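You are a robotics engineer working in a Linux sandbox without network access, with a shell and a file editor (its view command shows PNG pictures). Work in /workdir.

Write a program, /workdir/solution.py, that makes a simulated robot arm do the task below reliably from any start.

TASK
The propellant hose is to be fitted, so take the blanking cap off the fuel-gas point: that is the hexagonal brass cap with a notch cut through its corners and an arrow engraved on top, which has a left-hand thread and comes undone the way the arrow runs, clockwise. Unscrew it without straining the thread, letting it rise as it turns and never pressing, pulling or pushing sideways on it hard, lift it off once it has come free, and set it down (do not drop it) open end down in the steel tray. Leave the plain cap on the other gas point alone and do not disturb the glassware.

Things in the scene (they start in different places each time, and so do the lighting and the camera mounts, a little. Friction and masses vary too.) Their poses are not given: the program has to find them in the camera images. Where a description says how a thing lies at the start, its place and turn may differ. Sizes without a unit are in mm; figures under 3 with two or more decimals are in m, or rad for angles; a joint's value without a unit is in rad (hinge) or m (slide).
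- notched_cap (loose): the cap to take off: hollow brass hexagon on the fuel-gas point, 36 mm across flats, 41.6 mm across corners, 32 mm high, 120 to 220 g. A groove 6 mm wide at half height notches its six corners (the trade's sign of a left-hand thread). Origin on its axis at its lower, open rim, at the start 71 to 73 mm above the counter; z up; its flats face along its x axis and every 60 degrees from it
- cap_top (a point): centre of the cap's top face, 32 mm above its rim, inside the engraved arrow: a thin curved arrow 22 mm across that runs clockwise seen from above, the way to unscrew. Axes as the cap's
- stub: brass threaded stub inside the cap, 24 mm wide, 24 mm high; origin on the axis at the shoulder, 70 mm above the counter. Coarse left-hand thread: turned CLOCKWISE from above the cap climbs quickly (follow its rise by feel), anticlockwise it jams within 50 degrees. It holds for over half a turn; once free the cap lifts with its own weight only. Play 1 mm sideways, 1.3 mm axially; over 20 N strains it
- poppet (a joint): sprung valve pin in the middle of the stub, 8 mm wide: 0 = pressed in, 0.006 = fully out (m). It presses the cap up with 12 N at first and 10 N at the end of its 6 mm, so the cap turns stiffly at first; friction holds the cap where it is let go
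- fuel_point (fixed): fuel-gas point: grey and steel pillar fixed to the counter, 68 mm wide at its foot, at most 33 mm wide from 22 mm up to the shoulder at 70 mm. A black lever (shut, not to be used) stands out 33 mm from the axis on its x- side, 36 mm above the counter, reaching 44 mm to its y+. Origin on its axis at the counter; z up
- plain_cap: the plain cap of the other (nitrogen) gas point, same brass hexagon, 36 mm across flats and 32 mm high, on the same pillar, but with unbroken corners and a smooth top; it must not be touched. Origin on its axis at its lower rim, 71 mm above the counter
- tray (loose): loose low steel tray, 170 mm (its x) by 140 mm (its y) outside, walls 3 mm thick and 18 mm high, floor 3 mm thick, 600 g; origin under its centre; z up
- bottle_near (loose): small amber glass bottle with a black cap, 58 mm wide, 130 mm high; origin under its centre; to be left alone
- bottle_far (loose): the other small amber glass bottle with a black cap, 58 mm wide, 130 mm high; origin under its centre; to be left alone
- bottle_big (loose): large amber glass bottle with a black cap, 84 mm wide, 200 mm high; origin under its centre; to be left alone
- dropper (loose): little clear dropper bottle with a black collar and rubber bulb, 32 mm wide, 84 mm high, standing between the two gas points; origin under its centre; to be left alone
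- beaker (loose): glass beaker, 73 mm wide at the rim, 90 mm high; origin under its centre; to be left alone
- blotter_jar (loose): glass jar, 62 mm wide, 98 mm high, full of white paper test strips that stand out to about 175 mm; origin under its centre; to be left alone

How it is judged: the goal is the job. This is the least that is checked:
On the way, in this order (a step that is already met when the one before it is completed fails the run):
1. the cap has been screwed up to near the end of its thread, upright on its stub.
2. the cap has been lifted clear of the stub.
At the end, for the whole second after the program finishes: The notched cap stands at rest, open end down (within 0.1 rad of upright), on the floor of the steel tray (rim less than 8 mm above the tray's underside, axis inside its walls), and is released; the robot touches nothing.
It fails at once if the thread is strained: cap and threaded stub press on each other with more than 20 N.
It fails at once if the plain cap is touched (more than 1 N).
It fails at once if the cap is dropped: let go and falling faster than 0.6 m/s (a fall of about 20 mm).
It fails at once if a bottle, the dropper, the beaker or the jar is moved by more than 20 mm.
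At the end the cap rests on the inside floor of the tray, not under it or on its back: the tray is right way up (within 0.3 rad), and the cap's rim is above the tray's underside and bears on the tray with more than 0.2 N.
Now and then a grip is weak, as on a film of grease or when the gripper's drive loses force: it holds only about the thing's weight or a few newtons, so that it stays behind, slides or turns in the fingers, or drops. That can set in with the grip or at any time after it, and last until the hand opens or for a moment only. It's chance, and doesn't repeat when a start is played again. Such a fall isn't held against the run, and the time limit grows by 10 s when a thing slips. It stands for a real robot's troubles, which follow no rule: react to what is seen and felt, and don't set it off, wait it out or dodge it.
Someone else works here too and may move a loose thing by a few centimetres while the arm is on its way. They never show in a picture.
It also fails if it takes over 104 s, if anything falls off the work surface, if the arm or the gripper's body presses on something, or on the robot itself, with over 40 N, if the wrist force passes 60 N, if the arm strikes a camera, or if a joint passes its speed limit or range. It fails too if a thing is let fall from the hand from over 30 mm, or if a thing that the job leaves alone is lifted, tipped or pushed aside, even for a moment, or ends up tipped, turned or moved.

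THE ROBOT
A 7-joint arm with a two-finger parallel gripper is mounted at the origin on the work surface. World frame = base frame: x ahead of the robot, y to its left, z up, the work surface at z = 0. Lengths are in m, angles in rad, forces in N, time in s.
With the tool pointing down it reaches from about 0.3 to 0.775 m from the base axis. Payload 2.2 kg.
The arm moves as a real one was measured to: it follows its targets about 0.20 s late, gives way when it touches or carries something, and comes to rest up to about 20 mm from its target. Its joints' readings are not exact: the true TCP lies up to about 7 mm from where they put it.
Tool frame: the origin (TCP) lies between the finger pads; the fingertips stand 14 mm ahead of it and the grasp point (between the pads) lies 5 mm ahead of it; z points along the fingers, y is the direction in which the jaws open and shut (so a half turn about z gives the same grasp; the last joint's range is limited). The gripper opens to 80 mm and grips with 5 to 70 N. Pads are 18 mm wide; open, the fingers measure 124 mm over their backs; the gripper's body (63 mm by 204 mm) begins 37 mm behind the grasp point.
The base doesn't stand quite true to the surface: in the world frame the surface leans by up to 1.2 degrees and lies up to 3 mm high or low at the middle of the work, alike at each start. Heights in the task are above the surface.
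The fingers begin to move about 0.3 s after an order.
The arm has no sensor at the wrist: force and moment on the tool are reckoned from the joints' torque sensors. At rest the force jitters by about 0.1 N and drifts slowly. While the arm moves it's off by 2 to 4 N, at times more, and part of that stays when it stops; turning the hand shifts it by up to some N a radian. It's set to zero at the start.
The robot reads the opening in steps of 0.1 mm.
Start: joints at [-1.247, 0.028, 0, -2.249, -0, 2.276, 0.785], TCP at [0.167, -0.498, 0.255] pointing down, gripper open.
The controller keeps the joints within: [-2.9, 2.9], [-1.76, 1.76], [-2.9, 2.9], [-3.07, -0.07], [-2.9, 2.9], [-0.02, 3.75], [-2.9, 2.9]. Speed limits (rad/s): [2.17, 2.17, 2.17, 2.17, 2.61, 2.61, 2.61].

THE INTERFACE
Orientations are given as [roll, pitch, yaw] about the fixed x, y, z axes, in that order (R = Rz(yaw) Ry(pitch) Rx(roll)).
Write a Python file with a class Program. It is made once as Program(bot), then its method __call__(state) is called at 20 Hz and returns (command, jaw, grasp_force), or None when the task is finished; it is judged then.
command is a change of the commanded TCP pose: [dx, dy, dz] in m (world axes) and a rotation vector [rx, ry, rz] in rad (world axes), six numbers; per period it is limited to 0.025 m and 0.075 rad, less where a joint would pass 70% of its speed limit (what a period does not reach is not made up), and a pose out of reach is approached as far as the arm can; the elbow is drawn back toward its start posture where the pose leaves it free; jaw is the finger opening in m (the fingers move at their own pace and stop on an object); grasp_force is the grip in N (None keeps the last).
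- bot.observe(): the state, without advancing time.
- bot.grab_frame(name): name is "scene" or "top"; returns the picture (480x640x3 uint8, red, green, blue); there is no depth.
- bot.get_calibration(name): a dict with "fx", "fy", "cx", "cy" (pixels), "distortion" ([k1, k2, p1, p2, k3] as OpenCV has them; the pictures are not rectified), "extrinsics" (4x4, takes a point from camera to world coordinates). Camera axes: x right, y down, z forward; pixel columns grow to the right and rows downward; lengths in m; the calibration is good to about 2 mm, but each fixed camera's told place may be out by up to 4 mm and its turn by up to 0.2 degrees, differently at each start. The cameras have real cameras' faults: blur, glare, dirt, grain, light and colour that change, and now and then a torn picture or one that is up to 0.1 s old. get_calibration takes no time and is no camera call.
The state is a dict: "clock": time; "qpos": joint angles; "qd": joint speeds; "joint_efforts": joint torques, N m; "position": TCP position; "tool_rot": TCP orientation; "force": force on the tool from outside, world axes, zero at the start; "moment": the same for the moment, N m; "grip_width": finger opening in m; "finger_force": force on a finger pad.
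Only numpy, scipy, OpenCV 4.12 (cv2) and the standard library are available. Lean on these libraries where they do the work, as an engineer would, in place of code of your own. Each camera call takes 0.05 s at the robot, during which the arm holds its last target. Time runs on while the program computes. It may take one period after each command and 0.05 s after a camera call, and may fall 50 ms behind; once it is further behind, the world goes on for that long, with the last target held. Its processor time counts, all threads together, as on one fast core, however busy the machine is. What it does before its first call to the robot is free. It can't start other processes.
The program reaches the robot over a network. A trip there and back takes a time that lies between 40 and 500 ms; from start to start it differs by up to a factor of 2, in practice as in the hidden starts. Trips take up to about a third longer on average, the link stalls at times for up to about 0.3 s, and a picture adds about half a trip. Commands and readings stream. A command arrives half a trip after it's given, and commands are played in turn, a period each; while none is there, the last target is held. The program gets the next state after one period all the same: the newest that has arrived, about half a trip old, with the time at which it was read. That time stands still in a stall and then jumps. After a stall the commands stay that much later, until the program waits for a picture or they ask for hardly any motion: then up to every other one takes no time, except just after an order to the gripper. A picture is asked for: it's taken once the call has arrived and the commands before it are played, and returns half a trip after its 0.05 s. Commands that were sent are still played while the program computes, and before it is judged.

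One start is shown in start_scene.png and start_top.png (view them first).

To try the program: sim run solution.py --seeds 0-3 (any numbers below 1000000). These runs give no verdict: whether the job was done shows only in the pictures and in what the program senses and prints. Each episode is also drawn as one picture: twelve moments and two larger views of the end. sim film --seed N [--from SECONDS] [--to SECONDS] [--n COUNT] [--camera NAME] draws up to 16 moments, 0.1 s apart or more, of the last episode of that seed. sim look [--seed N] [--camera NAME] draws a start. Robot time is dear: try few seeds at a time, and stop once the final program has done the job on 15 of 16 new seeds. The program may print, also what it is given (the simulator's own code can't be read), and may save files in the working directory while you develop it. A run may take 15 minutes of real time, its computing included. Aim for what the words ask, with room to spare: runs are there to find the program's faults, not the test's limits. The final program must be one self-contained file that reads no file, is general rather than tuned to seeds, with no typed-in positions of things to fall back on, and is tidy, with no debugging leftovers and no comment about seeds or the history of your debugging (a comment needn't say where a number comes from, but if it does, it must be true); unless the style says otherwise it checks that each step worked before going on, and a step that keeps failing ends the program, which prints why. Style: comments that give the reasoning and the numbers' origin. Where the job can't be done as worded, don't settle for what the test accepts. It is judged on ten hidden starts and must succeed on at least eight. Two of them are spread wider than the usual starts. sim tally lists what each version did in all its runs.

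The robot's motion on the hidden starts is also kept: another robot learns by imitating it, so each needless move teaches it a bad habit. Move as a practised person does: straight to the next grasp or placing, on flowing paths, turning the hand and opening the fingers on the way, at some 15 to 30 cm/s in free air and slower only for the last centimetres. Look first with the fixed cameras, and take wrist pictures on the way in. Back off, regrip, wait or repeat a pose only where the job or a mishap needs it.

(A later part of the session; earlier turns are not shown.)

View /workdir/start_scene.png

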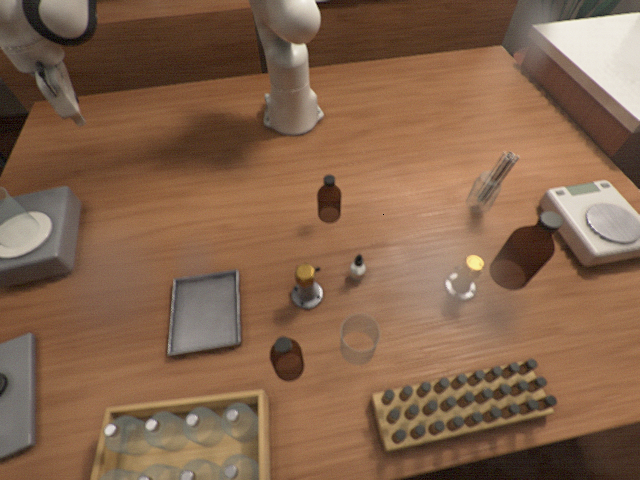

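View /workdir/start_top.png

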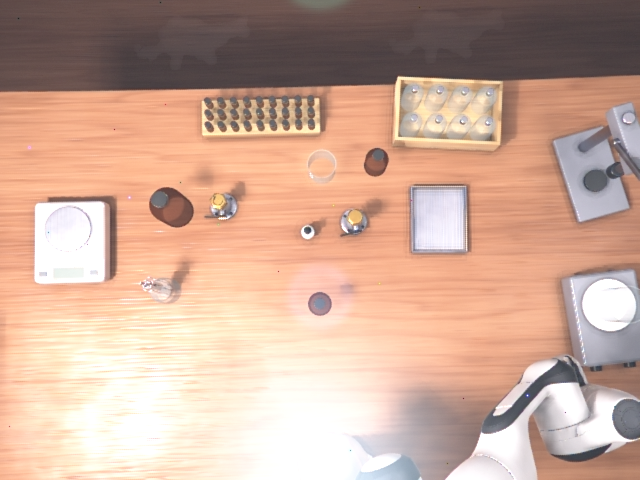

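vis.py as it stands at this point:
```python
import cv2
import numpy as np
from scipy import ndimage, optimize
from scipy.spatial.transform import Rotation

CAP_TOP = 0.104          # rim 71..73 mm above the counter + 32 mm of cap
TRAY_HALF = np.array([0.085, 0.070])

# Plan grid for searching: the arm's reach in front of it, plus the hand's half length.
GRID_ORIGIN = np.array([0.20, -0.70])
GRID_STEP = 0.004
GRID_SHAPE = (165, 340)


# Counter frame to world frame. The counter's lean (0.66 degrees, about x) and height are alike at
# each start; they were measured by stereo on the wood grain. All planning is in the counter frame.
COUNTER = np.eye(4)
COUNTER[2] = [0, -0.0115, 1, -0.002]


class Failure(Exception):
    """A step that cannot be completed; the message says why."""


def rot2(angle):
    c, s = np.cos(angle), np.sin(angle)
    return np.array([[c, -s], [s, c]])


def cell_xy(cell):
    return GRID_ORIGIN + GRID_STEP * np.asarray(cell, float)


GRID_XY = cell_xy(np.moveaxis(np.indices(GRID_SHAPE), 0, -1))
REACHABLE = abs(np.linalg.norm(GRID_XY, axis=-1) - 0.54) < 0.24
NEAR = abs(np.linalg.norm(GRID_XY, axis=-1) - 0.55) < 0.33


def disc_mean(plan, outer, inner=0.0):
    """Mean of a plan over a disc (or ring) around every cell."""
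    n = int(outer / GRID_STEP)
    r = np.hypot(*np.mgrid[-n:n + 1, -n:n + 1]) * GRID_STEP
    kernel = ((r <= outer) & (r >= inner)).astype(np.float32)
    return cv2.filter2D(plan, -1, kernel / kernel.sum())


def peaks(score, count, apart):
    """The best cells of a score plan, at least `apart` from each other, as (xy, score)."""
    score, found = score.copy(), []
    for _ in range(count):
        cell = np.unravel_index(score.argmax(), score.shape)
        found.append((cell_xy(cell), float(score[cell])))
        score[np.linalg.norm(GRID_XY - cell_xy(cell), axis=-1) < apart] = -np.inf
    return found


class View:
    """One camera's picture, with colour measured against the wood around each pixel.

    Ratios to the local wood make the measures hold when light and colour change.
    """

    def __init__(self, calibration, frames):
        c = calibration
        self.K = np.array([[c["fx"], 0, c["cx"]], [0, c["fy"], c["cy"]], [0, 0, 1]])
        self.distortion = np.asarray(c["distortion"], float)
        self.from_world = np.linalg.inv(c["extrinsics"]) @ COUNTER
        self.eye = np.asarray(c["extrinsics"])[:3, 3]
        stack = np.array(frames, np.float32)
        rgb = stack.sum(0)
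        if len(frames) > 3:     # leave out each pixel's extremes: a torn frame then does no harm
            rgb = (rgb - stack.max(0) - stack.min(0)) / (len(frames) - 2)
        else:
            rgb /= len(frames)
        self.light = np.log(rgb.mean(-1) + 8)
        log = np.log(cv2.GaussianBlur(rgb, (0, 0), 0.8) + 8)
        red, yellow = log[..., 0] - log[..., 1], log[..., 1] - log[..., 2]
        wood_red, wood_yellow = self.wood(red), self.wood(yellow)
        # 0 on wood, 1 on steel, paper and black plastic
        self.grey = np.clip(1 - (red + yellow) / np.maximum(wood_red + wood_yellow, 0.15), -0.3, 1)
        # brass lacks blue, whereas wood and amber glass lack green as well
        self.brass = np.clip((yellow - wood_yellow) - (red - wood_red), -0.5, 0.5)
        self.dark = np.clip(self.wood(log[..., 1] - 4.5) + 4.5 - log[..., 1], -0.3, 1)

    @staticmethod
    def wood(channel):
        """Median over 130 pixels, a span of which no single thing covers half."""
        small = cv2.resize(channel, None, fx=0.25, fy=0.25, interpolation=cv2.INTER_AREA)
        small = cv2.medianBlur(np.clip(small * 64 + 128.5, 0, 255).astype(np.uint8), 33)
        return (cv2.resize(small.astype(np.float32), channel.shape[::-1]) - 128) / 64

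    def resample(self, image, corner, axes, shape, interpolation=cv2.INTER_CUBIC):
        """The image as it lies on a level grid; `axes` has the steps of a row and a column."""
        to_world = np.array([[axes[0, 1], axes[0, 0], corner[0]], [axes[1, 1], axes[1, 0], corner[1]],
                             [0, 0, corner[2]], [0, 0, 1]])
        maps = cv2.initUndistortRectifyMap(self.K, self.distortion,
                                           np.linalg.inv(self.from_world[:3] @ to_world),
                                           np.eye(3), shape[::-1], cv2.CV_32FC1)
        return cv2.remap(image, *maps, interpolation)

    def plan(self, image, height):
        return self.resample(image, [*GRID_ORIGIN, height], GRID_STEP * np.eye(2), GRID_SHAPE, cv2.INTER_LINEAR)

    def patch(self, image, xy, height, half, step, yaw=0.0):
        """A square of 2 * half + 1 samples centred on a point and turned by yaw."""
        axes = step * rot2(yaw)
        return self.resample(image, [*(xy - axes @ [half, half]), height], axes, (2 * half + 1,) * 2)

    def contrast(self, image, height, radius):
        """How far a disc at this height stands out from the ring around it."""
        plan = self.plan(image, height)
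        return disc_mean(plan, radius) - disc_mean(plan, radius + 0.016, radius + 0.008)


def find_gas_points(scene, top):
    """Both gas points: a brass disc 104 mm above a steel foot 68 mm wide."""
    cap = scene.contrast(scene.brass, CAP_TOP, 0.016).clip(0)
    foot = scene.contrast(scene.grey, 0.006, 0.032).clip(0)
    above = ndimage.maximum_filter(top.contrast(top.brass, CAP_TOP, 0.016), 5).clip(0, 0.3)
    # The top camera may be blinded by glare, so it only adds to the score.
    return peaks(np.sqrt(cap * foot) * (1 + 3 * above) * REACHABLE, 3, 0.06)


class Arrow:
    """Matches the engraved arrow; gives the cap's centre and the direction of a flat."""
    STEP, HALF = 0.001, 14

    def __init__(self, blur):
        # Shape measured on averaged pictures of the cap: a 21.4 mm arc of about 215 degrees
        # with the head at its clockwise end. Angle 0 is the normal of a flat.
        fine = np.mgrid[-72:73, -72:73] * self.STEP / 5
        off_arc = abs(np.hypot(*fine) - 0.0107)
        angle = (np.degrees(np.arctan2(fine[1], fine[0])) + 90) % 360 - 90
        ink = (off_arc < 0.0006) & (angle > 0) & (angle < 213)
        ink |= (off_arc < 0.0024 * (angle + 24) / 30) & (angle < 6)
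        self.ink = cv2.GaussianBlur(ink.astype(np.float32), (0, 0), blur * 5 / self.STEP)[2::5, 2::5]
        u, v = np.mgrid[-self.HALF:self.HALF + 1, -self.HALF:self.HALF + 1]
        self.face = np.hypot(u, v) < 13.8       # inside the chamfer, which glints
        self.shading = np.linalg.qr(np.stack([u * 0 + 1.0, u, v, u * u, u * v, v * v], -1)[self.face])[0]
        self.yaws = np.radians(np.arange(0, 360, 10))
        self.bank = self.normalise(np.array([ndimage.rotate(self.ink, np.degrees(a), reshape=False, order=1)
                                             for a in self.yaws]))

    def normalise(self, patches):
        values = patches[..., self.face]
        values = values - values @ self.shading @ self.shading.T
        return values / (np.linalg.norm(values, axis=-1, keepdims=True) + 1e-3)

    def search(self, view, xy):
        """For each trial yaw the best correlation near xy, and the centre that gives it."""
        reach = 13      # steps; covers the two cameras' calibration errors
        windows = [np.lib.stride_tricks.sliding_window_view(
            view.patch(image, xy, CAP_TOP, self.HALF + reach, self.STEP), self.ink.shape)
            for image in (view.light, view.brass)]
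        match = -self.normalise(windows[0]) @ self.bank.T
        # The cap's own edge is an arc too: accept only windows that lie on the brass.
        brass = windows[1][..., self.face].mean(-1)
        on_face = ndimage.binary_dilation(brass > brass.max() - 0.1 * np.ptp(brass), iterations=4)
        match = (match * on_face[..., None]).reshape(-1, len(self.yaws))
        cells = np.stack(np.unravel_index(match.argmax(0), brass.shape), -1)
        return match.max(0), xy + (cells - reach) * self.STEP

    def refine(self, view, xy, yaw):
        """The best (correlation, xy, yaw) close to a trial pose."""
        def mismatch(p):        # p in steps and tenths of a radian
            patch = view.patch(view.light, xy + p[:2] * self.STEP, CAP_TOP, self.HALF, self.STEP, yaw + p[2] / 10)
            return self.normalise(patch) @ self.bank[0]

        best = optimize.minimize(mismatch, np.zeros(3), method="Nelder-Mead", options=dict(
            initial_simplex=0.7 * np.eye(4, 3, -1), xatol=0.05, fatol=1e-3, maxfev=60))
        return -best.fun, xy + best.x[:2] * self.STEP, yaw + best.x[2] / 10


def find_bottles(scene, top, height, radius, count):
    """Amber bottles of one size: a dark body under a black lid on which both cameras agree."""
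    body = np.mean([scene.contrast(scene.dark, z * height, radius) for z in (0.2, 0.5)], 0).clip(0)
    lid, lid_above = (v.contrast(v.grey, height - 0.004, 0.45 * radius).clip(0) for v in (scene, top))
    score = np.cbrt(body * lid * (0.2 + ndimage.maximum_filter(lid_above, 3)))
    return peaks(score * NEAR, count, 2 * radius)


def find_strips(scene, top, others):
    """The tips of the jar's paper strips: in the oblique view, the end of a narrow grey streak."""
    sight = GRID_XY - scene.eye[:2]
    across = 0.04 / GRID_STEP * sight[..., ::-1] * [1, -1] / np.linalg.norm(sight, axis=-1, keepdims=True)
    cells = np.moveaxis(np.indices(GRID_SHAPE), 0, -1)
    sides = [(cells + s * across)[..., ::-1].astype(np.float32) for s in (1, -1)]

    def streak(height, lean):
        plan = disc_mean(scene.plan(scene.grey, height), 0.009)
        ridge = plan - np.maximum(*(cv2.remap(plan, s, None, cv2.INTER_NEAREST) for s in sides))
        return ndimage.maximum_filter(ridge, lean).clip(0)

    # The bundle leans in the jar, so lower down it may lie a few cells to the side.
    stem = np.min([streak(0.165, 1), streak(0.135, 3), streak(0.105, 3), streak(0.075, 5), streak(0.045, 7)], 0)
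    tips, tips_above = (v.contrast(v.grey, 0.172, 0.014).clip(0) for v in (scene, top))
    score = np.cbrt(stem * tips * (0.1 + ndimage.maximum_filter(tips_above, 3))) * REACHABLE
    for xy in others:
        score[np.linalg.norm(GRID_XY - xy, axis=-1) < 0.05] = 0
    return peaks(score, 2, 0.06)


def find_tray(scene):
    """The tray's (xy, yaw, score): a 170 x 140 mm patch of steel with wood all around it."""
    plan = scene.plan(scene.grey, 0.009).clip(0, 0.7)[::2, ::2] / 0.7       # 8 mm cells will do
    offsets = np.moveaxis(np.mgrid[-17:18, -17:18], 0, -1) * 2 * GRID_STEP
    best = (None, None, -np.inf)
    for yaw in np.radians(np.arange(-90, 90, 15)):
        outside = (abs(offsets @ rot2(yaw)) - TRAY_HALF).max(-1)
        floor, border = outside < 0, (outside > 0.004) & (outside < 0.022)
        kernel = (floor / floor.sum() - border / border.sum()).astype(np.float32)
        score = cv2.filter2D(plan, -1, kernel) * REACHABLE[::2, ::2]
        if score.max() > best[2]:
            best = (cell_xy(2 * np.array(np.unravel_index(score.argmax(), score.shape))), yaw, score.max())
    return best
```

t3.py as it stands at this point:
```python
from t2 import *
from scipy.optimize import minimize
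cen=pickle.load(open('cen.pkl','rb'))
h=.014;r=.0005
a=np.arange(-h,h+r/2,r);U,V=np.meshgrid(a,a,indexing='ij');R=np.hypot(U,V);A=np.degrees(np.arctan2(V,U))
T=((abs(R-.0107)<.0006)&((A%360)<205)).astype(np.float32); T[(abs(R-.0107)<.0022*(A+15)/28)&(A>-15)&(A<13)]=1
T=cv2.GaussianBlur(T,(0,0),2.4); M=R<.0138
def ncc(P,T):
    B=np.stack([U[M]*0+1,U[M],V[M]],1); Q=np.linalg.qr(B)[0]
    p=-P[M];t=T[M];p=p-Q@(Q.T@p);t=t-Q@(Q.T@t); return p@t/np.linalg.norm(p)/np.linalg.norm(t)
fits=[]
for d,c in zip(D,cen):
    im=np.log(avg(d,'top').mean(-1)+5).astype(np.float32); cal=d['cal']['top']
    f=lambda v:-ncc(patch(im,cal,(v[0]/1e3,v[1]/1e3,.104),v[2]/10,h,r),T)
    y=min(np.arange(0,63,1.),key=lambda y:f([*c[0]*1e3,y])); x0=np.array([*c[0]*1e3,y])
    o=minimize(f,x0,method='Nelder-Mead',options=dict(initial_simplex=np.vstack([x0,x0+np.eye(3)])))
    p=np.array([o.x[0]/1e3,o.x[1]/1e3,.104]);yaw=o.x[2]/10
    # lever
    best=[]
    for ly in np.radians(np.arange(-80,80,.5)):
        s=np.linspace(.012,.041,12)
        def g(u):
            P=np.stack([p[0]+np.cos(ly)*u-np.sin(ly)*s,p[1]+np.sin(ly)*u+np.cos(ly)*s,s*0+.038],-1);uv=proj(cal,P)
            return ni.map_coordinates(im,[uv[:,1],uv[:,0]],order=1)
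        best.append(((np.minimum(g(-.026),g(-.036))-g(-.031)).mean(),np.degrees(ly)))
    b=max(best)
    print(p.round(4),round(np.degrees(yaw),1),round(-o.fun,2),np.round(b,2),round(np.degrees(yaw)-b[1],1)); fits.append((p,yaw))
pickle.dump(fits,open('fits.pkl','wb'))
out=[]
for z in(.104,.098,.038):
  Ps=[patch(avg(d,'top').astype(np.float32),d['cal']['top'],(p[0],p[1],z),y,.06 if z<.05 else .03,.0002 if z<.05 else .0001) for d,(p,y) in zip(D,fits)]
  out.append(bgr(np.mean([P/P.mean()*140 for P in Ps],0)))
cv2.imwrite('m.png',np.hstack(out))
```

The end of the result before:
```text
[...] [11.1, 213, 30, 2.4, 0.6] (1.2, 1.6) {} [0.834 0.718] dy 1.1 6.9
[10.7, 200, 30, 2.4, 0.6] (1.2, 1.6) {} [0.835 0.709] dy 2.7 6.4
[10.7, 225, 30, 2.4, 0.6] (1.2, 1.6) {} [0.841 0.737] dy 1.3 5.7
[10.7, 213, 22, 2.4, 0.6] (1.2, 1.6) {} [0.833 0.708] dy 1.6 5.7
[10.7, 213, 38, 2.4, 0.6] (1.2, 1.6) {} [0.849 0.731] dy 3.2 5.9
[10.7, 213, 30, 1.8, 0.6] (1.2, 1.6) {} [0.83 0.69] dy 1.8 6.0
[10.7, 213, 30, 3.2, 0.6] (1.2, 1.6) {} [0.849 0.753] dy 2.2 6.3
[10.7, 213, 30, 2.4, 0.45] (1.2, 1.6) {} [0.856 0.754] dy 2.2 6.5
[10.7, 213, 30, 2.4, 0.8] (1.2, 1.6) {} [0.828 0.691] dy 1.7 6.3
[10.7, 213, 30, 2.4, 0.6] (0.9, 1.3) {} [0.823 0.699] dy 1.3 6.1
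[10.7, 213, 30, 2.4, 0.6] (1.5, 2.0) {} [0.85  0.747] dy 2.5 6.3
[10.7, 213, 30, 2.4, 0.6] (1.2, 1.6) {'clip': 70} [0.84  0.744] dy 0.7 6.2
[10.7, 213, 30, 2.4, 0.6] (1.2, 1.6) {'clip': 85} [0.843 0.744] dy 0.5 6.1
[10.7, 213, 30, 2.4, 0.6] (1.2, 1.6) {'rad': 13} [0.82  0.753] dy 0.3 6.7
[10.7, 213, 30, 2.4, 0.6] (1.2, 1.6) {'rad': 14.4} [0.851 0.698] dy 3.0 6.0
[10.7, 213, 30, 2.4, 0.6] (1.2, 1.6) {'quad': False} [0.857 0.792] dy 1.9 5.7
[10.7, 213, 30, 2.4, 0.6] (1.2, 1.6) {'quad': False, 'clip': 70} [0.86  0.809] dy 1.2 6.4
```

```bash
cd /workdir; cat > solution.py <<'E'
"""Unscrew the notched (left-hand) cap from the fuel-gas point and stand it in the tray.

1. The fixed cameras find both gas points, the engraved arrow (which tells the caps apart and
   gives the direction of the flats), the tall glassware and the tray.
2. The hand grips two flats from above and turns clockwise, yielding to the forces it feels.
   Where glassware stands within its sweep it works in short strokes, like a spanner.
3. A light pull lifts the cap as soon as the thread ends; it is set down in the tray by touch.

A pose is [x, y, height above the counter, yaw] of the grasp point, the tool pointing down.
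"""
from collections import deque

import cv2
import numpy as np
from scipy import ndimage, optimize
from scipy.spatial.transform import Rotation

PERIOD = 0.05

# Counter frame to world frame. The counter's lean (0.66 degrees about x) and height are alike at
# each start; they were measured by stereo on the wood grain.
COUNTER = np.eye(4)
COUNTER[2] = [0, -0.0115, 1, -0.002]

# Sizes from the task description.
CAP_HEIGHT = 0.032
CAP_RADIUS = 0.021
SEAT = 0.072                # the cap's rim when screwed on
CAP_TOP = SEAT + CAP_HEIGHT
FLAT = np.pi / 3            # from one flat to the next
TRAY_HALF = np.array([0.085, 0.070])
TRAY_FLOOR = 0.003

# The thread, as measured by following it.
RISE_PER_RAD = 0.016 / (2 * np.pi)
THREAD_TURN = np.radians(250)

# The grip.
GRIP_LEVEL = 0.022          # grasp point above the rim: the 18 mm pads lie on the cap's upper part
OPEN = 0.066                # 15 mm a side: room for the cameras' and the joints' errors together
SHUT = 0.028                # less than the cap, so that a lost cap shows in the opening
TOUCH_FORCE = 5.0
GRIP_FORCE = 25.0

# Plan grid for searching: the arm's reach in front of it, plus the hand's half length.
GRID_ORIGIN = np.array([0.20, -0.70])
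GRID_STEP = 0.004
GRID_SHAPE = (165, 340)
GRID_XY = GRID_ORIGIN + GRID_STEP * np.moveaxis(np.indices(GRID_SHAPE), 0, -1)
REACHABLE = abs(np.linalg.norm(GRID_XY, axis=-1) - 0.54) < 0.24
NEARBY = abs(np.linalg.norm(GRID_XY, axis=-1) - 0.55) < 0.33


class Failure(Exception):
    """A step that cannot be completed; the message says why."""


def rot2(angle):
    c, s = np.cos(angle), np.sin(angle)
    return np.array([[c, -s], [s, c]])


def wrap(angle):
    return (angle + np.pi) % (2 * np.pi) - np.pi


def up(height):
    return np.array([0, 0, height, 0])


# ---------------------------------------------------------------------------------- seeing

def disc_mean(plan, outer, inner=0.0):
    """Mean of a plan over a disc (or ring) around every cell."""
    n = int(outer / GRID_STEP)
    r = np.hypot(*np.mgrid[-n:n + 1, -n:n + 1]) * GRID_STEP
    kernel = ((r <= outer) & (r >= inner)).astype(np.float32)
    return cv2.filter2D(plan, -1, kernel / kernel.sum())


def distance_to(xy):
    return np.hypot(GRID_XY[..., 0] - xy[0], GRID_XY[..., 1] - xy[1])


def peaks(score, count, least, apart=0.06):
    """The places of up to `count` separate peaks of a plan that score more than `least`."""
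    found = []
    while len(found) < count and score.max() > least:
        found.append(GRID_XY[np.unravel_index(score.argmax(), score.shape)])
        score = score * (distance_to(found[-1]) > apart)
    return found


class View:
    """One camera's picture, with colour measured against the wood around each pixel.

    Ratios to the local wood keep the measures steady when light and colour change.
    """

    def __init__(self, calibration, frames):
        c = calibration
        self.K = np.array([[c["fx"], 0, c["cx"]], [0, c["fy"], c["cy"]], [0, 0, 1]])
        self.distortion = np.asarray(c["distortion"], float)
        self.from_counter = np.linalg.inv(c["extrinsics"]) @ COUNTER
        self.eye = np.asarray(c["extrinsics"])[:3, 3]
        stack = np.array(frames, np.float32)
        if len(frames) > 3:     # leave out each pixel's extremes: one torn frame then does no harm
            rgb = (stack.sum(0) - stack.max(0) - stack.min(0)) / (len(frames) - 2)
        else:
            rgb = stack.mean(0)
        self.light = np.log(rgb.mean(-1) + 8)
        log = np.log(cv2.GaussianBlur(rgb, (0, 0), 0.8) + 8)
        red, yellow = log[..., 0] - log[..., 1], log[..., 1] - log[..., 2]
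        wood_red, wood_yellow = self.wood(red), self.wood(yellow)
        # 0 on wood, 1 on steel, paper and black plastic.
        self.grey = np.clip(1 - (red + yellow) / np.maximum(wood_red + wood_yellow, 0.15), -0.3, 1)
        # Brass lacks only blue; wood and amber glass lack green as well.
        self.brass = np.clip((yellow - wood_yellow) - (red - wood_red), -0.5, 0.5)
        green = log[..., 1] - np.log(100)
        self.dark = np.clip(self.wood(green) - green, -0.3, 1)

    @staticmethod
    def wood(channel):
        """Median over 130 pixels, of which nothing in the work area covers half."""
        small = cv2.resize(channel, None, fx=0.25, fy=0.25, interpolation=cv2.INTER_AREA)
        small = cv2.medianBlur(np.clip(small * 64 + 128.5, 0, 255).astype(np.uint8), 33)
        return (cv2.resize(small.astype(np.float32), channel.shape[::-1]) - 128) / 64

    def resample(self, image, corner, axes, shape, interpolation):
        """The image as it lies on a level grid; the columns of `axes` are the grid's two steps."""
        grid = np.array([[axes[0, 1], axes[0, 0], corner[0]], [axes[1, 1], axes[1, 0], corner[1]],
                         [0, 0, corner[2]], [0, 0, 1]])
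        maps = cv2.initUndistortRectifyMap(self.K, self.distortion, np.linalg.inv(self.from_counter[:3] @ grid),
                                           np.eye(3), shape[::-1], cv2.CV_32FC1)
        return cv2.remap(image, *maps, interpolation)

    def plan(self, image, height):
        return self.resample(image, [*GRID_ORIGIN, height], GRID_STEP * np.eye(2), GRID_SHAPE, cv2.INTER_LINEAR)

    def patch(self, image, xy, height, half, yaw=0.0):
        """A square of millimetre samples, `half` to each side of a point and turned by yaw."""
        axes = 0.001 * rot2(yaw)
        return self.resample(image, [*(xy - axes @ [half, half]), height], axes, (2 * half + 1,) * 2, cv2.INTER_CUBIC)

    def contrast(self, image, height, radius):
        """How far a disc at this height stands out from the ring around it (0 if it doesn't)."""
        plan = self.plan(image, height)
        return (disc_mean(plan, radius) - disc_mean(plan, radius + 0.016, radius + 0.008)).clip(0)


class Arrow:
    """Template of the engraved arrow as one camera sees it. Lengths are in mm here."""
    HALF = 14
    YAWS = np.radians(np.arange(0, 360, 10))

    def __init__(self, blur):
        # Shape measured on averaged pictures of the cap: an arc with the head at its clockwise
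        # end, the tip 24 degrees past the normal of a flat (angle 0).
        fine = np.mgrid[-72:73, -72:73] / 5
        off_arc = abs(np.hypot(*fine) - 10.7)
        angle = (np.degrees(np.arctan2(fine[1], fine[0])) + 90) % 360 - 90
        ink = (off_arc < 0.5) & (angle > 0) & (angle < 218)
        ink |= (off_arc < 2.5 * (angle + 24) / 30) & (angle < 6)
        ink = cv2.GaussianBlur(ink.astype(np.float32), (0, 0), blur * 5)[2::5, 2::5]
        u, v = np.mgrid[-self.HALF:self.HALF + 1, -self.HALF:self.HALF + 1]
        self.face = np.hypot(u, v) < 13.8       # inside the chamfer, which glints
        self.shading = np.linalg.qr(np.stack([u * 0 + 1.0, u, v], -1)[self.face])[0]
        self.bank = self.normalise(np.array([ndimage.rotate(ink, np.degrees(yaw), reshape=False, order=1)
                                             for yaw in self.YAWS]))

    def normalise(self, patches):
        values = patches[..., self.face]
        values = values - values @ self.shading @ self.shading.T
        return values / (np.linalg.norm(values, axis=-1, keepdims=True) + 1e-3)

    def search(self, view, xy, height):
        """For each trial yaw the best correlation near xy, and the centre that gives it."""
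        reach = 14      # covers both cameras' calibration errors and a plan cell
        light, brass = (np.lib.stride_tricks.sliding_window_view(
            view.patch(image, xy, height, self.HALF + reach), self.face.shape) for image in (view.light, view.brass))
        match = -self.normalise(light) @ self.bank.T
        # The cap's own edge is an arc too, so accept only windows that lie on the brass.
        brass = brass[..., self.face].mean(-1)
        on_face = ndimage.binary_dilation(brass >= brass.max() - 0.1 * np.ptp(brass), iterations=3)
        match = (match * on_face[..., None]).reshape(-1, len(self.YAWS))
        cells = np.stack(np.unravel_index(match.argmax(0), brass.shape), -1)
        return match.max(0).clip(0), xy + 0.001 * (cells - reach)

    def refine(self, view, xy, height, yaw):
        """The best [correlation, x, y, yaw] close to a trial pose."""
        def mismatch(p):        # p in mm and tenths of a radian
            patch = view.patch(view.light, xy + p[:2] / 1000, height, self.HALF, yaw + p[2] / 10)
            return self.normalise(patch) @ self.bank[0]

        best = optimize.minimize(mismatch, np.zeros(3), method="Nelder-Mead", options=dict(
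            initial_simplex=0.7 * np.eye(4, 3, -1), xatol=0.05, fatol=1e-3, maxfev=60))
        return np.array([-best.fun, *(xy + best.x[:2] / 1000), yaw + best.x[2] / 10])


ARROWS = (Arrow(blur=1.8), Arrow(blur=1.3))     # scene, top


def read_arrow(views, xy, height):
    """(evidence, centre, yaw of a flat's normal) of an arrow on the cap top near xy."""
    searches = [arrow.search(view, xy, height) for arrow, view in zip(ARROWS, views)]
    evidence = -sum(np.log(1 - match ** 2) for match, _ in searches)    # at the same yaw in both
    k = evidence.argmax()
    fits = np.array([arrow.refine(view, centres[k], height, Arrow.YAWS[k])
                     for arrow, view, (_, centres) in zip(ARROWS, views, searches)])
    # The cameras' errors are alike in size, so average them, unless one could not see the arrow.
    weights = np.clip(fits[:, 0] - fits[:, 0].max() + 0.25, 0, 0.1)
    x, y, yaw = np.average(fits[:, 1:], 0, weights)
    return evidence[k], np.array([x, y]), yaw


def find_gas_points(scene, top):
    """Both gas points: a brass disc 104 mm above a steel foot 68 mm wide."""
    cap = scene.contrast(scene.brass, CAP_TOP, 0.016)
    foot = scene.contrast(scene.grey, 0.006, 0.032)
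    # The top camera may be blinded by glare, so here and below it only adds to the score.
    above = ndimage.maximum_filter(top.contrast(top.brass, CAP_TOP, 0.016), 5).clip(0, 0.3)
    return peaks(np.sqrt(cap * foot) * (1 + 3 * above) * REACHABLE, 2, 0.25)


def find_bottles(scene, top, height, radius, count):
    """Amber bottles of one size: a dark body under a black lid on which both cameras agree."""
    body = np.mean([scene.contrast(scene.dark, share * height, radius) for share in (0.2, 0.5)], 0)
    lid, above = (view.contrast(view.grey, height - 0.004, 0.45 * radius) for view in (scene, top))
    return peaks(np.cbrt(body * lid * (0.2 + ndimage.maximum_filter(above, 3))) * NEARBY, count, 0.25)


def find_strips(scene, top, others):
    """The tips of the jar's paper strips: in the oblique view, the end of a narrow grey streak."""
    sight = GRID_XY - scene.eye[:2]
    across = 0.04 * sight[..., ::-1] * [1, -1] / np.linalg.norm(sight, axis=-1, keepdims=True)
    sides = [((GRID_XY + s * across - GRID_ORIGIN) / GRID_STEP)[..., ::-1].astype(np.float32) for s in (1, -1)]

    def streak(height, lean):
        plan = disc_mean(scene.plan(scene.grey, height), 0.009)
        ridge = plan - np.maximum(*(cv2.remap(plan, side, None, cv2.INTER_NEAREST) for side in sides))
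        return ndimage.maximum_filter(ridge, lean).clip(0)

    # The bundle leans in the jar, so lower down it may lie a few cells to the side.
    stem = np.min([streak(0.165, 1), streak(0.135, 3), streak(0.105, 3), streak(0.075, 5), streak(0.045, 7)], 0)
    tips, above = (view.contrast(view.grey, 0.172, 0.014) for view in (scene, top))
    score = np.cbrt(stem * tips * (0.1 + ndimage.maximum_filter(above, 3))) * REACHABLE
    for xy in others:
        score *= distance_to(xy) > 0.05
    return peaks(score, 1, 0.15)


def find_tray(scene, allowed, hidden):
    """The tray's (centre, yaw): 170 x 140 mm of steel with wood all round it; None if not seen.

    Its centre is sought in the `allowed` cells, and `hidden` cells count neither for nor against.
    """
    coarse = np.s_[::2, ::2]    # 8 mm cells will do
    steel = scene.plan(scene.grey, 0.009).clip(0, 0.7) / 0.7
    plan = np.where(hidden, 0, 2 * steel - 1)[coarse].astype(np.float32)
    seen = np.float32(~hidden[coarse])
    offsets = np.moveaxis(np.mgrid[-17:18, -17:18], 0, -1) * 2 * GRID_STEP
    best_score, best = 0.55, None
    for yaw in np.radians(np.arange(-90, 90, 15)):
        outside = (abs(offsets @ rot2(yaw)) - TRAY_HALF).max(-1)
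        kernel = np.float32(outside < 0) - np.float32((outside > 0.002) & (outside < 0.03))
        kernel /= abs(kernel).sum()
        score = cv2.filter2D(plan, -1, kernel) / cv2.filter2D(seen, -1, abs(kernel)).clip(0.3) * allowed[coarse]
        if score.max() > best_score:
            best_score, best = score.max(), (GRID_XY[coarse][np.unravel_index(score.argmax(), score.shape)], yaw)
    return best


def find_clutter(scene, tray):
    """Outline points of all that is neither bare wood nor the tray, taken to stand on the counter."""
    other = disc_mean(scene.plan(np.maximum(scene.grey, 2 * scene.brass), 0.0), 0.006) > 0.45
    centre, yaw = tray
    other &= (abs((GRID_XY - centre) @ rot2(yaw)) - TRAY_HALF).max(-1) > 0.025
    return GRID_XY[other & ~ndimage.binary_erosion(other)][::2]


def hidden_by_arm(view, pose):
    """The plan cells of the counter that the hand, the wrist or the held cap hides from a camera."""
    jaw_axis = rot2(pose[3])[:, 1]
    balls = [(pose[:2] + along * jaw_axis, pose[2] + level, 0.045)
             for along in np.linspace(-0.08, 0.08, 5) for level in (0.06, 0.09)]
    balls += [(pose[:2], pose[2], 0.045)] + [(pose[:2], pose[2] + level, 0.065) for level in (0.13, 0.19, 0.25)]
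    rays = np.dstack([GRID_XY, np.zeros(GRID_SHAPE)]) - view.eye
    rays /= np.linalg.norm(rays, axis=-1, keepdims=True)
    hidden = np.zeros(GRID_SHAPE, bool)
    for xy, height, radius in balls:
        to_ball = np.array([*xy, height]) - view.eye
        hidden |= (rays @ to_ball) ** 2 > to_ball @ to_ball - radius ** 2
    return hidden


# -------------------------------------------------------------------------------- planning

def clearance(poses, obstacles, holding=False):
    """Least gap at each pose between the hand and upright cylinders [x, y, radius, height]."""
    poses = np.atleast_2d(poses)[:, None]
    dx, dy = obstacles[:, 0] - poses[..., 0], obstacles[:, 1] - poses[..., 1]
    cos, sin = np.cos(poses[..., 3]), np.sin(poses[..., 3])
    across, along = abs(cos * dx + sin * dy), abs(cos * dy - sin * dx)
    # Boxes as half thickness, half length along the jaws, and underside above the grasp point.
    boxes = [(0.0315, 0.102, 0.037), (0.011, OPEN / 2 + 0.022, 0.012), (0.009, OPEN / 2 + 0.012, -0.009)]
    if holding:
        boxes.append((CAP_RADIUS, CAP_RADIUS, -GRIP_LEVEL))
    gaps = [np.maximum(np.hypot((across - thick).clip(0), (along - long).clip(0)) - obstacles[:, 2],
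                       poses[..., 2] + under - obstacles[:, 3]) for thick, long, under in boxes]
    return np.min(gaps, axis=(0, 2))


def wrist_range(xy):
    """The yaws at which the last joint stays 0.25 rad inside its limits of 2.9."""
    middle = np.arctan2(xy[1], xy[0]) + np.pi / 4
    return middle - 2.65, middle + 2.65


def free_sectors(place, obstacles):
    """Ranges of yaw (low, high) through which the hand can turn at a place [x, y, height]."""
    yaws = np.arange(*wrist_range(place), np.radians(1))
    gaps = clearance(np.column_stack([np.tile(place, (len(yaws), 1)), yaws]), obstacles)
    # 15 mm covers the cameras' and the joints' errors. Give way on that only if no sector would
    # be left that is wide enough to go on from flat to flat.
    for margin in (0.015, 0.012, 0.009, 0.006, 0.003):
        runs = ndimage.find_objects(ndimage.label(gaps > margin)[0])
        sectors = [(yaws[run][0], yaws[run][-1]) for run in runs if np.ptp(yaws[run]) > FLAT + 0.15]
        if sectors:
            return sectors
    raise Failure("the glassware leaves the hand no room to turn the cap")


def plan_stroke(sectors, flat_yaw, turn, yaw_now):
    """(yaw to grip at, lowest yaw allowed) for turning the cap clockwise by `turn` more."""
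    options = []
    for low, high in sectors:
        # The jaws close along the tool's y axis, 90 degrees from its yaw.
        for start in np.arange(low + (flat_yaw + np.pi / 2 - low) % FLAT, high, FLAT):
            later_stroke = FLAT * ((high - low) // FLAT)
            regrips = np.ceil(max(turn - (start - low), 0) / later_stroke)
            options.append((regrips, -min(start - low, turn), abs(start - yaw_now), start, low))
    return min(options)[-2:]


def plan_path(start, goal, lift, drop, obstacles, holding):
    """Poses from start to goal: straight up by `lift`, over in one arc, straight down by `drop`."""
    a, b = start + up(lift), goal + up(drop)
    u = np.linspace(0, 1, 60)[:, None]
    span = np.linalg.norm((b - a)[:2])
    for extra in np.arange(0, 0.25, 0.02):      # as low an arc as clears everything by 25 mm
        crest = max(a[2], b[2]) + extra
        leave, arrive = a.copy(), b.copy()
        if lift:
            leave[2] = crest + min(0.03, span / 4)
        else:
            leave = a + (b - a) * [0.4, 0.4, 0, 0.4] + up(extra)
        arrive[2] = max(b[2] + min(0.08, span / 3), crest - 0.05)
        arc = (1 - u) ** 3 * a + 3 * u * (1 - u) ** 2 * leave + 3 * u ** 2 * (1 - u) * arrive + u ** 3 * b
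        gaps = clearance(arc, obstacles, holding)
        if gaps.min() >= min(0.025, gaps[0] - 0.002, gaps[-1] - 0.002):
            return np.vstack([np.linspace(start, a, 20), arc, np.linspace(b, goal, 20)])
    raise Failure("there is no clear path for the hand")


def time_path(path, limits, first_speed=0.0, last_speed=0.0):
    """One pose per period along a path, given a speed limit at each of its points."""
    steps = np.diff(path, axis=0)
    # A radian counts as 0.23 m: at 0.3 m/s that is 1.3 rad/s, within the 1.5 that may be ordered.
    lengths = np.maximum(np.linalg.norm(steps[:, :3], axis=1), 0.23 * abs(steps[:, 3])) + 1e-9
    speed = np.array(np.broadcast_to(limits, len(path)), float)
    speed[0], speed[-1] = first_speed, last_speed
    for i, length in enumerate(lengths):            # speed up at 0.6 m/s^2
        speed[i + 1] = min(speed[i + 1], np.sqrt(speed[i] ** 2 + 1.2 * length))
    for i in reversed(range(len(lengths))):         # slow down at 0.4, as the arm lags
        speed[i] = min(speed[i], np.sqrt(speed[i + 1] ** 2 + 0.8 * lengths[i]))
    times = np.r_[0, np.cumsum(2 * lengths / (speed[1:] + speed[:-1]))]
    ticks = np.arange(PERIOD, times[-1] + PERIOD, PERIOD)
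    return np.column_stack([np.interp(ticks, times, column) for column in path.T])


# ---------------------------------------------------------------------------------- moving

class Arm:
    """The arm's state in the counter frame, and the targets sent to it.

    The arm is soft (about 0.5 N/mm) and its joints stick, so it rests millimetres from its
    target. `track` trims that error away in free air; `nudge` serves for force control.
    """

    def __init__(self, state):
        self.pose = np.array([0, 0, 0, state["tool_rot"][2]])
        self.start_yaw = self.pose[3]
        self.force_bias = np.zeros(3)
        self.free_air = []
        self.sense(state)
        self.target, self.sent = self.pose.copy(), self.pose.copy()
        self.tilt_target, self.tilt_sent = np.zeros(2), np.zeros(2)
        self.trail = deque(maxlen=14)
        self.restart_tracking()
        self.jaw, self.grip = OPEN, TOUCH_FORCE

    def sense(self, state):
        tool = Rotation.from_euler("xyz", state["tool_rot"]).as_matrix()
        grasp_point = np.linalg.solve(COUNTER, [*(state["position"] + 0.005 * tool[:, 2]), 1])[:3]
        yaw = self.pose[3] + wrap(np.arctan2(tool[1, 0], tool[0, 0]) - self.pose[3])
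        self.pose = np.array([*grasp_point, yaw])
        self.tilt = np.cross(-tool[:, 2], [-COUNTER[2, 0], -COUNTER[2, 1], 1])[:2]
        self.raw_force = np.asarray(state["force"])
        self.force = self.raw_force - self.bias_matrix(yaw) @ self.force_bias
        self.width, self.squeeze = state["grip_width"], state["finger_force"]

    def bias_matrix(self, yaw):
        """The force reading's error turns with the hand, and was zeroed at the start yaw."""
        matrix = np.eye(3)
        matrix[:2, :2] = rot2(yaw - self.start_yaw) - np.eye(2)
        return matrix

    def learn_force_bias(self):
        """Fit that error to all readings taken so far with nothing in the hand."""
        matrix = np.vstack([self.bias_matrix(yaw) for yaw, _ in self.free_air])
        self.force_bias = np.linalg.lstsq(matrix, np.concatenate([f for _, f in self.free_air]), rcond=0.05)[0]

    def restart_tracking(self):
        """Go on from where the arm really is, without a jump in its target."""
        self.trim = self.target - self.pose
        self.error = np.zeros(4)
        self.trail.extend([self.pose] * self.trail.maxlen)

    def track(self, wanted):
        """Aim at the next pose of a path."""
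        self.trail.append(wanted)
        # The readings trail the orders by 0.15 to 0.65 s: measure against the nearest pose asked
        # for in that time, so that mere lateness is not taken for an error.
        past = np.array(self.trail)[:-3]
        errors = np.linspace(past[:-1], past[1:], 6).reshape(-1, 4) - self.pose
        self.error = np.r_[errors[np.linalg.norm(errors[:, :3], axis=1).argmin(), :3],
                           errors[abs(errors[:, 3]).argmin(), 3]]
        speed = np.linalg.norm((wanted - self.trail[-8])[:3]) / (7 * PERIOD)
        gain = 2.0 * np.clip(1.3 - speed / 0.2, 0.2, 1)     # 1/s; at speed the arm cuts corners
        bound = np.array([0.008, 0.008, 0.008, 0.05])
        self.trim = self.trim + gain * PERIOD * np.clip(self.error, -bound, bound)
        self.tilt_target = self.tilt_target + 0.7 * gain * PERIOD * self.tilt
        self.target = wanted + self.trim

    def nudge(self, velocity):
        """Move the target on for one period, keeping the hand square to the counter."""
        self.target = self.target + PERIOD * np.asarray(velocity)
        self.tilt_target = np.clip(self.tilt_target + 0.7 * PERIOD * self.tilt, -0.06, 0.06)

    def command(self):
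        step = np.clip(self.target - self.sent, [-0.014] * 3 + [-0.072], [0.014] * 3 + [0.072])
        turn = (Rotation.from_rotvec([*self.tilt_target, 0]) * Rotation.from_rotvec([0, 0, step[3]])
                * Rotation.from_rotvec([*self.tilt_sent, 0]).inv())
        self.sent, self.tilt_sent = self.sent + step, self.tilt_target
        return np.r_[COUNTER[:3, :3] @ step[:3], turn.as_rotvec()], self.jaw, self.grip

    @property
    def empty(self):
        return self.width < 0.033       # the cap is 36 mm across flats


class Program:
    """The job is a generator that yields once per period, after setting the arm's targets."""

    def __init__(self, bot):
        self.bot = bot
        self.arm = None
        self.job = self.run()

    def __call__(self, state):
        if self.arm is None:
            self.arm = Arm(state)
        self.arm.sense(state)
        try:
            next(self.job)
        except StopIteration:
            return None
        except Failure as failure:
            print("Stopped:", failure)
            return None
        return self.arm.command()

    def run(self):
        self.home = self.arm.pose
        self.survey()
        yield from self.take_off_cap()
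        for _ in range(3):
            if (yield from self.stand_cap_in_tray()):
                print("Done: the cap stands in the tray.")
                return
            yield from self.retrieve_cap()
        raise Failure("the cap keeps slipping out of the fingers")

    # ---- looking

    def view(self, name, frames):
        return View(self.bot.get_calibration(name), frames)

    def more_views(self, rounds):
        """Both cameras' views, each time with more pictures averaged against the grain."""
        frames = {"scene": [], "top": []}
        for count in rounds:
            for _ in range(count):
                for name in frames:
                    frames[name].append(self.bot.grab_frame(name))
            yield [self.view(name, frames[name]) for name in frames]

    def survey(self):
        for views in self.more_views((4, 4, 6)):
            scene, top = views
            points = find_gas_points(scene, top)
            self.tray = find_tray(scene, REACHABLE, np.zeros(GRID_SHAPE, bool))
            if len(points) < 2 or self.tray is None:
                trouble = "the two gas points and the tray are not all in sight"
                continue
            plain, notched = sorted(((*read_arrow(views, xy, CAP_TOP), xy) for xy in points), key=lambda r: r[0])
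            if notched[0] > plain[0] + 0.3:
                break
            trouble = "the arrow does not show clearly enough to tell the caps apart"
        else:
            raise Failure(trouble)
        self.axis, self.flat_yaw = notched[1:3]
        big, small = find_bottles(scene, top, 0.200, 0.042, 1), find_bottles(scene, top, 0.130, 0.029, 2)
        strips = find_strips(scene, top, points + big + small)
        # Each thing as stacked cylinders of (radius, height). Lids and shoulders are read off the
        # pictures; the strips' tips stand up to 18 mm off the jar's axis.
        shapes = [([plain[3]], [(CAP_RADIUS + 0.004, CAP_TOP), (0.055, 0.042)]),
                  (big, [(0.042, 0.175), (0.024, 0.200)]),
                  (small, [(0.029, 0.112), (0.016, 0.130)]),
                  (strips, [(0.049, 0.098), (0.026, 0.178)])]
        self.obstacles = np.array([[*xy, *part] for places, parts in shapes for xy in places for part in parts])
        # Whatever else stands about (dropper, beaker, pillars, furniture) is taken to be 100 mm high.
        self.clutter = np.array([[*xy, 0.0, 0.1] for xy in find_clutter(scene, self.tray)])

    def look_at_tray(self):
        """Check the tray's place, as someone may have moved it. Returns how far it has gone."""
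        for _ in range(3):
            scene = self.view("scene", [self.bot.grab_frame("scene")])
            tray = find_tray(scene, distance_to(self.tray[0]) < 0.1, hidden_by_arm(scene, self.arm.pose))
            if tray is not None:
                shift, self.tray = np.linalg.norm(tray[0] - self.tray[0]), tray
                return shift
        raise Failure("the tray is no longer in sight")

    # ---- taking hold

    def reach_for(self, grasp, lift=0.0):
        """Bring the open fingers down around the cap."""
        arm = self.arm
        arm.jaw, arm.grip = OPEN, TOUCH_FORCE
        arm.restart_tracking()
        drop = 0.04     # the fingertips are then 20 mm above the cap
        if np.linalg.norm((grasp - arm.pose)[:2]) < 0.015:      # already over the cap, or around it
            path, limits = np.linspace(arm.pose, grasp, 40), 0.3 * np.ones(40)
            if arm.pose[2] > grasp[2] + 0.012:
                limits[:] = 0.05 + 0.25 * abs(grasp[3] - arm.pose[3]) / (abs(grasp[3] - arm.pose[3]) + 0.5)
        else:
            path = plan_path(arm.pose, grasp, lift, drop, self.obstacles, False)
            limits = np.where(np.arange(len(path)) < len(path) - 20, 0.3, 0.06)
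        for pose in time_path(path, limits):
            # Wait above the cap only if the hand is too far off for the fingers to pass it.
            for _ in range(40):
                arm.track(pose)
                arm.free_air.append((arm.pose[3], arm.raw_force))
                yield
                if not 0.012 < pose[2] - grasp[2] < 0.022 or np.linalg.norm(arm.error[:2]) < 0.005:
                    break
            if arm.force[2] > 8:
                raise Failure("the fingers came down on something")
        arm.learn_force_bias()
        for _ in range(30):
            if np.linalg.norm((grasp - arm.pose)[:3]) < 0.004 and abs(grasp[3] - arm.pose[3]) < 0.05:
                return
            arm.track(grasp)
            yield

    def close_on_cap(self):
        """Close softly, letting the first finger to touch centre the hand; then grip."""
        arm = self.arm
        widths = deque(maxlen=3)
        for _ in range(80):
            # 30 mm/s near the cap keeps the knock on the thread small.
            arm.jaw = max(SHUT, arm.jaw - PERIOD * (0.06 if arm.jaw > 0.054 else 0.03))
            side = arm.force[:2] - np.clip(arm.force[:2], -1.5, 1.5)        # less is noise
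            arm.nudge([*(0.005 * side), 0, 0])
            yield
            widths.append(arm.width)
            if arm.empty:
                return False
            if arm.width < 0.043 and len(widths) == 3 and np.ptp(widths) < 0.0002 and arm.jaw < 0.034:
                arm.jaw, arm.grip = SHUT, GRIP_FORCE
                return True
        return False

    def let_go(self):
        arm = self.arm
        arm.jaw = OPEN
        for _ in range(40):
            if arm.width > 0.05:        # clear of the cap's corners
                return
            yield
        raise Failure("the fingers do not open")

    # ---- unscrewing

    def take_off_cap(self):
        arm = self.arm
        self.turned = 0.0
        self.held_at = []
        for grips in range(9):
            rise = RISE_PER_RAD * min(self.turned, THREAD_TURN)
            place = np.array([*self.stub_axis(), SEAT + GRIP_LEVEL + rise])
            sectors = free_sectors(place, self.obstacles)
            if grips:       # the hand is down among the glassware: stay in the sector it is in
                sectors = [min(sectors, key=lambda s: max(s[0] - arm.pose[3], arm.pose[3] - s[1]))]
            turn = max(THREAD_TURN - self.turned, 0) + 0.3
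            start, lowest = plan_stroke(sectors, self.flat_yaw - self.turned, turn, arm.pose[3])
            yield from self.reach_for(np.array([*place, start]))
            if (yield from self.close_on_cap()) and (yield from self.turn_cap(lowest)):
                if (yield from self.lift_off()):
                    return
            if self.turned > THREAD_TURN + np.pi:
                raise Failure("the cap turns but does not come free")
            yield from self.let_go()
        raise Failure("the fingers keep losing the cap on its stub")

    def stub_axis(self):
        """The axis lay midway between the pads at each pose held; the cameras settle the rest."""
        if not self.held_at:
            return self.axis
        poses = np.array(self.held_at)
        normals = np.column_stack([-np.sin(poses[:, 3]), np.cos(poses[:, 3])])
        offsets = np.sum(normals * (poses[:, :2] - self.axis), 1)
        return self.axis + np.linalg.solve(normals.T @ normals / len(poses) + 0.04 * np.eye(2),
                                           normals.T @ offsets / len(poses))

    def turn_cap(self, lowest):
        """Turn clockwise, at most down to yaw `lowest`. True once the cap has come free."""
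        arm = self.arm
        first, turned_before = arm.pose, self.turned
        slack = arm.target[3] - first[3]
        rate, waited, weak = 0.0, 0, 0
        for period in range(400):
            turned = turned_before + first[3] - arm.pose[3]
            if arm.empty:
                return False
            self.turned = turned
            self.held_at.append(arm.pose)
            if period > 10:
                weak = weak + 1 if arm.squeeze < 0.5 * GRIP_FORCE else 0
                if weak > 2:
                    return False
            # Off the thread, the cap climbs faster than the turning explains.
            surplus = arm.pose[2] - first[2] - RISE_PER_RAD * (first[3] - arm.pose[3])
            if surplus > 0.005 and turned > np.pi:
                return True
            side = np.linalg.norm(arm.force[:2])
            room = max(arm.target[3] - slack - lowest, 0)
            wanted = min(0.9 * np.clip((9 - side) / 4, 0, 1), np.sqrt(4 * room), room / PERIOD)
            rate = min(wanted, rate + 2 * PERIOD)
            # At first the poppet loads the thread with some 10 N, so add no pull. Later on, pull
            # with about 3 N more than the cap's weight, to feel it come free.
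            pull = np.interp(turned, [np.pi * 0.8, np.pi], [0.0, 4.5])
            climb = RISE_PER_RAD * rate + 0.004 * (arm.force[2] + pull)
            arm.nudge([*(0.004 * arm.force[:2]), climb, -rate])
            yield
            waited = waited + 1 if room < 0.01 else 0
            if waited > (20 if turned > THREAD_TURN - 0.5 else 5):
                return False
        raise Failure("the cap does not turn freely")

    def lift_off(self):
        """Draw the freed cap straight up until its rim is above the stub."""
        arm = self.arm
        for _ in range(100):
            if arm.empty or arm.force[2] < -9:
                return False
            if arm.pose[2] > SEAT + GRIP_LEVEL + 0.026:
                return True
            arm.nudge([*(0.004 * arm.force[:2]), min(0.01 * (arm.force[2] + 6), 0.04), 0])
            yield
        return False

    # ---- setting down

    def plan_placing(self):
        """A pose near the tray's middle where the hand has room, with as little turning as will do."""
        centre, tray_yaw = self.tray
        low, high = wrist_range(centre)
        yaw_now = self.arm.pose[3]
        shifts = [rot2(tray_yaw) @ (u, v) for u in (0, -0.025, 0.025) for v in (0, -0.015, 0.015)]
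        poses = np.array([[*(centre + shift), TRAY_FLOOR + GRIP_LEVEL, yaw] for shift in shifts
                          for yaw in np.clip(yaw_now + np.radians(np.arange(-100, 101, 10)), low, high)])
        things = np.vstack([self.obstacles, self.clutter])
        gaps = clearance(poses, things[np.linalg.norm(things[:, :2] - centre, axis=1) < 0.25].tolist()
                         and things[np.linalg.norm(things[:, :2] - centre, axis=1) < 0.25] or things)
        score = (np.minimum(gaps, 0.03) - 0.004 * abs(poses[:, 3] - yaw_now)
                 - 0.3 * np.linalg.norm(poses[:, :2] - centre, axis=1))
        return poses[score.argmax()]
E
```

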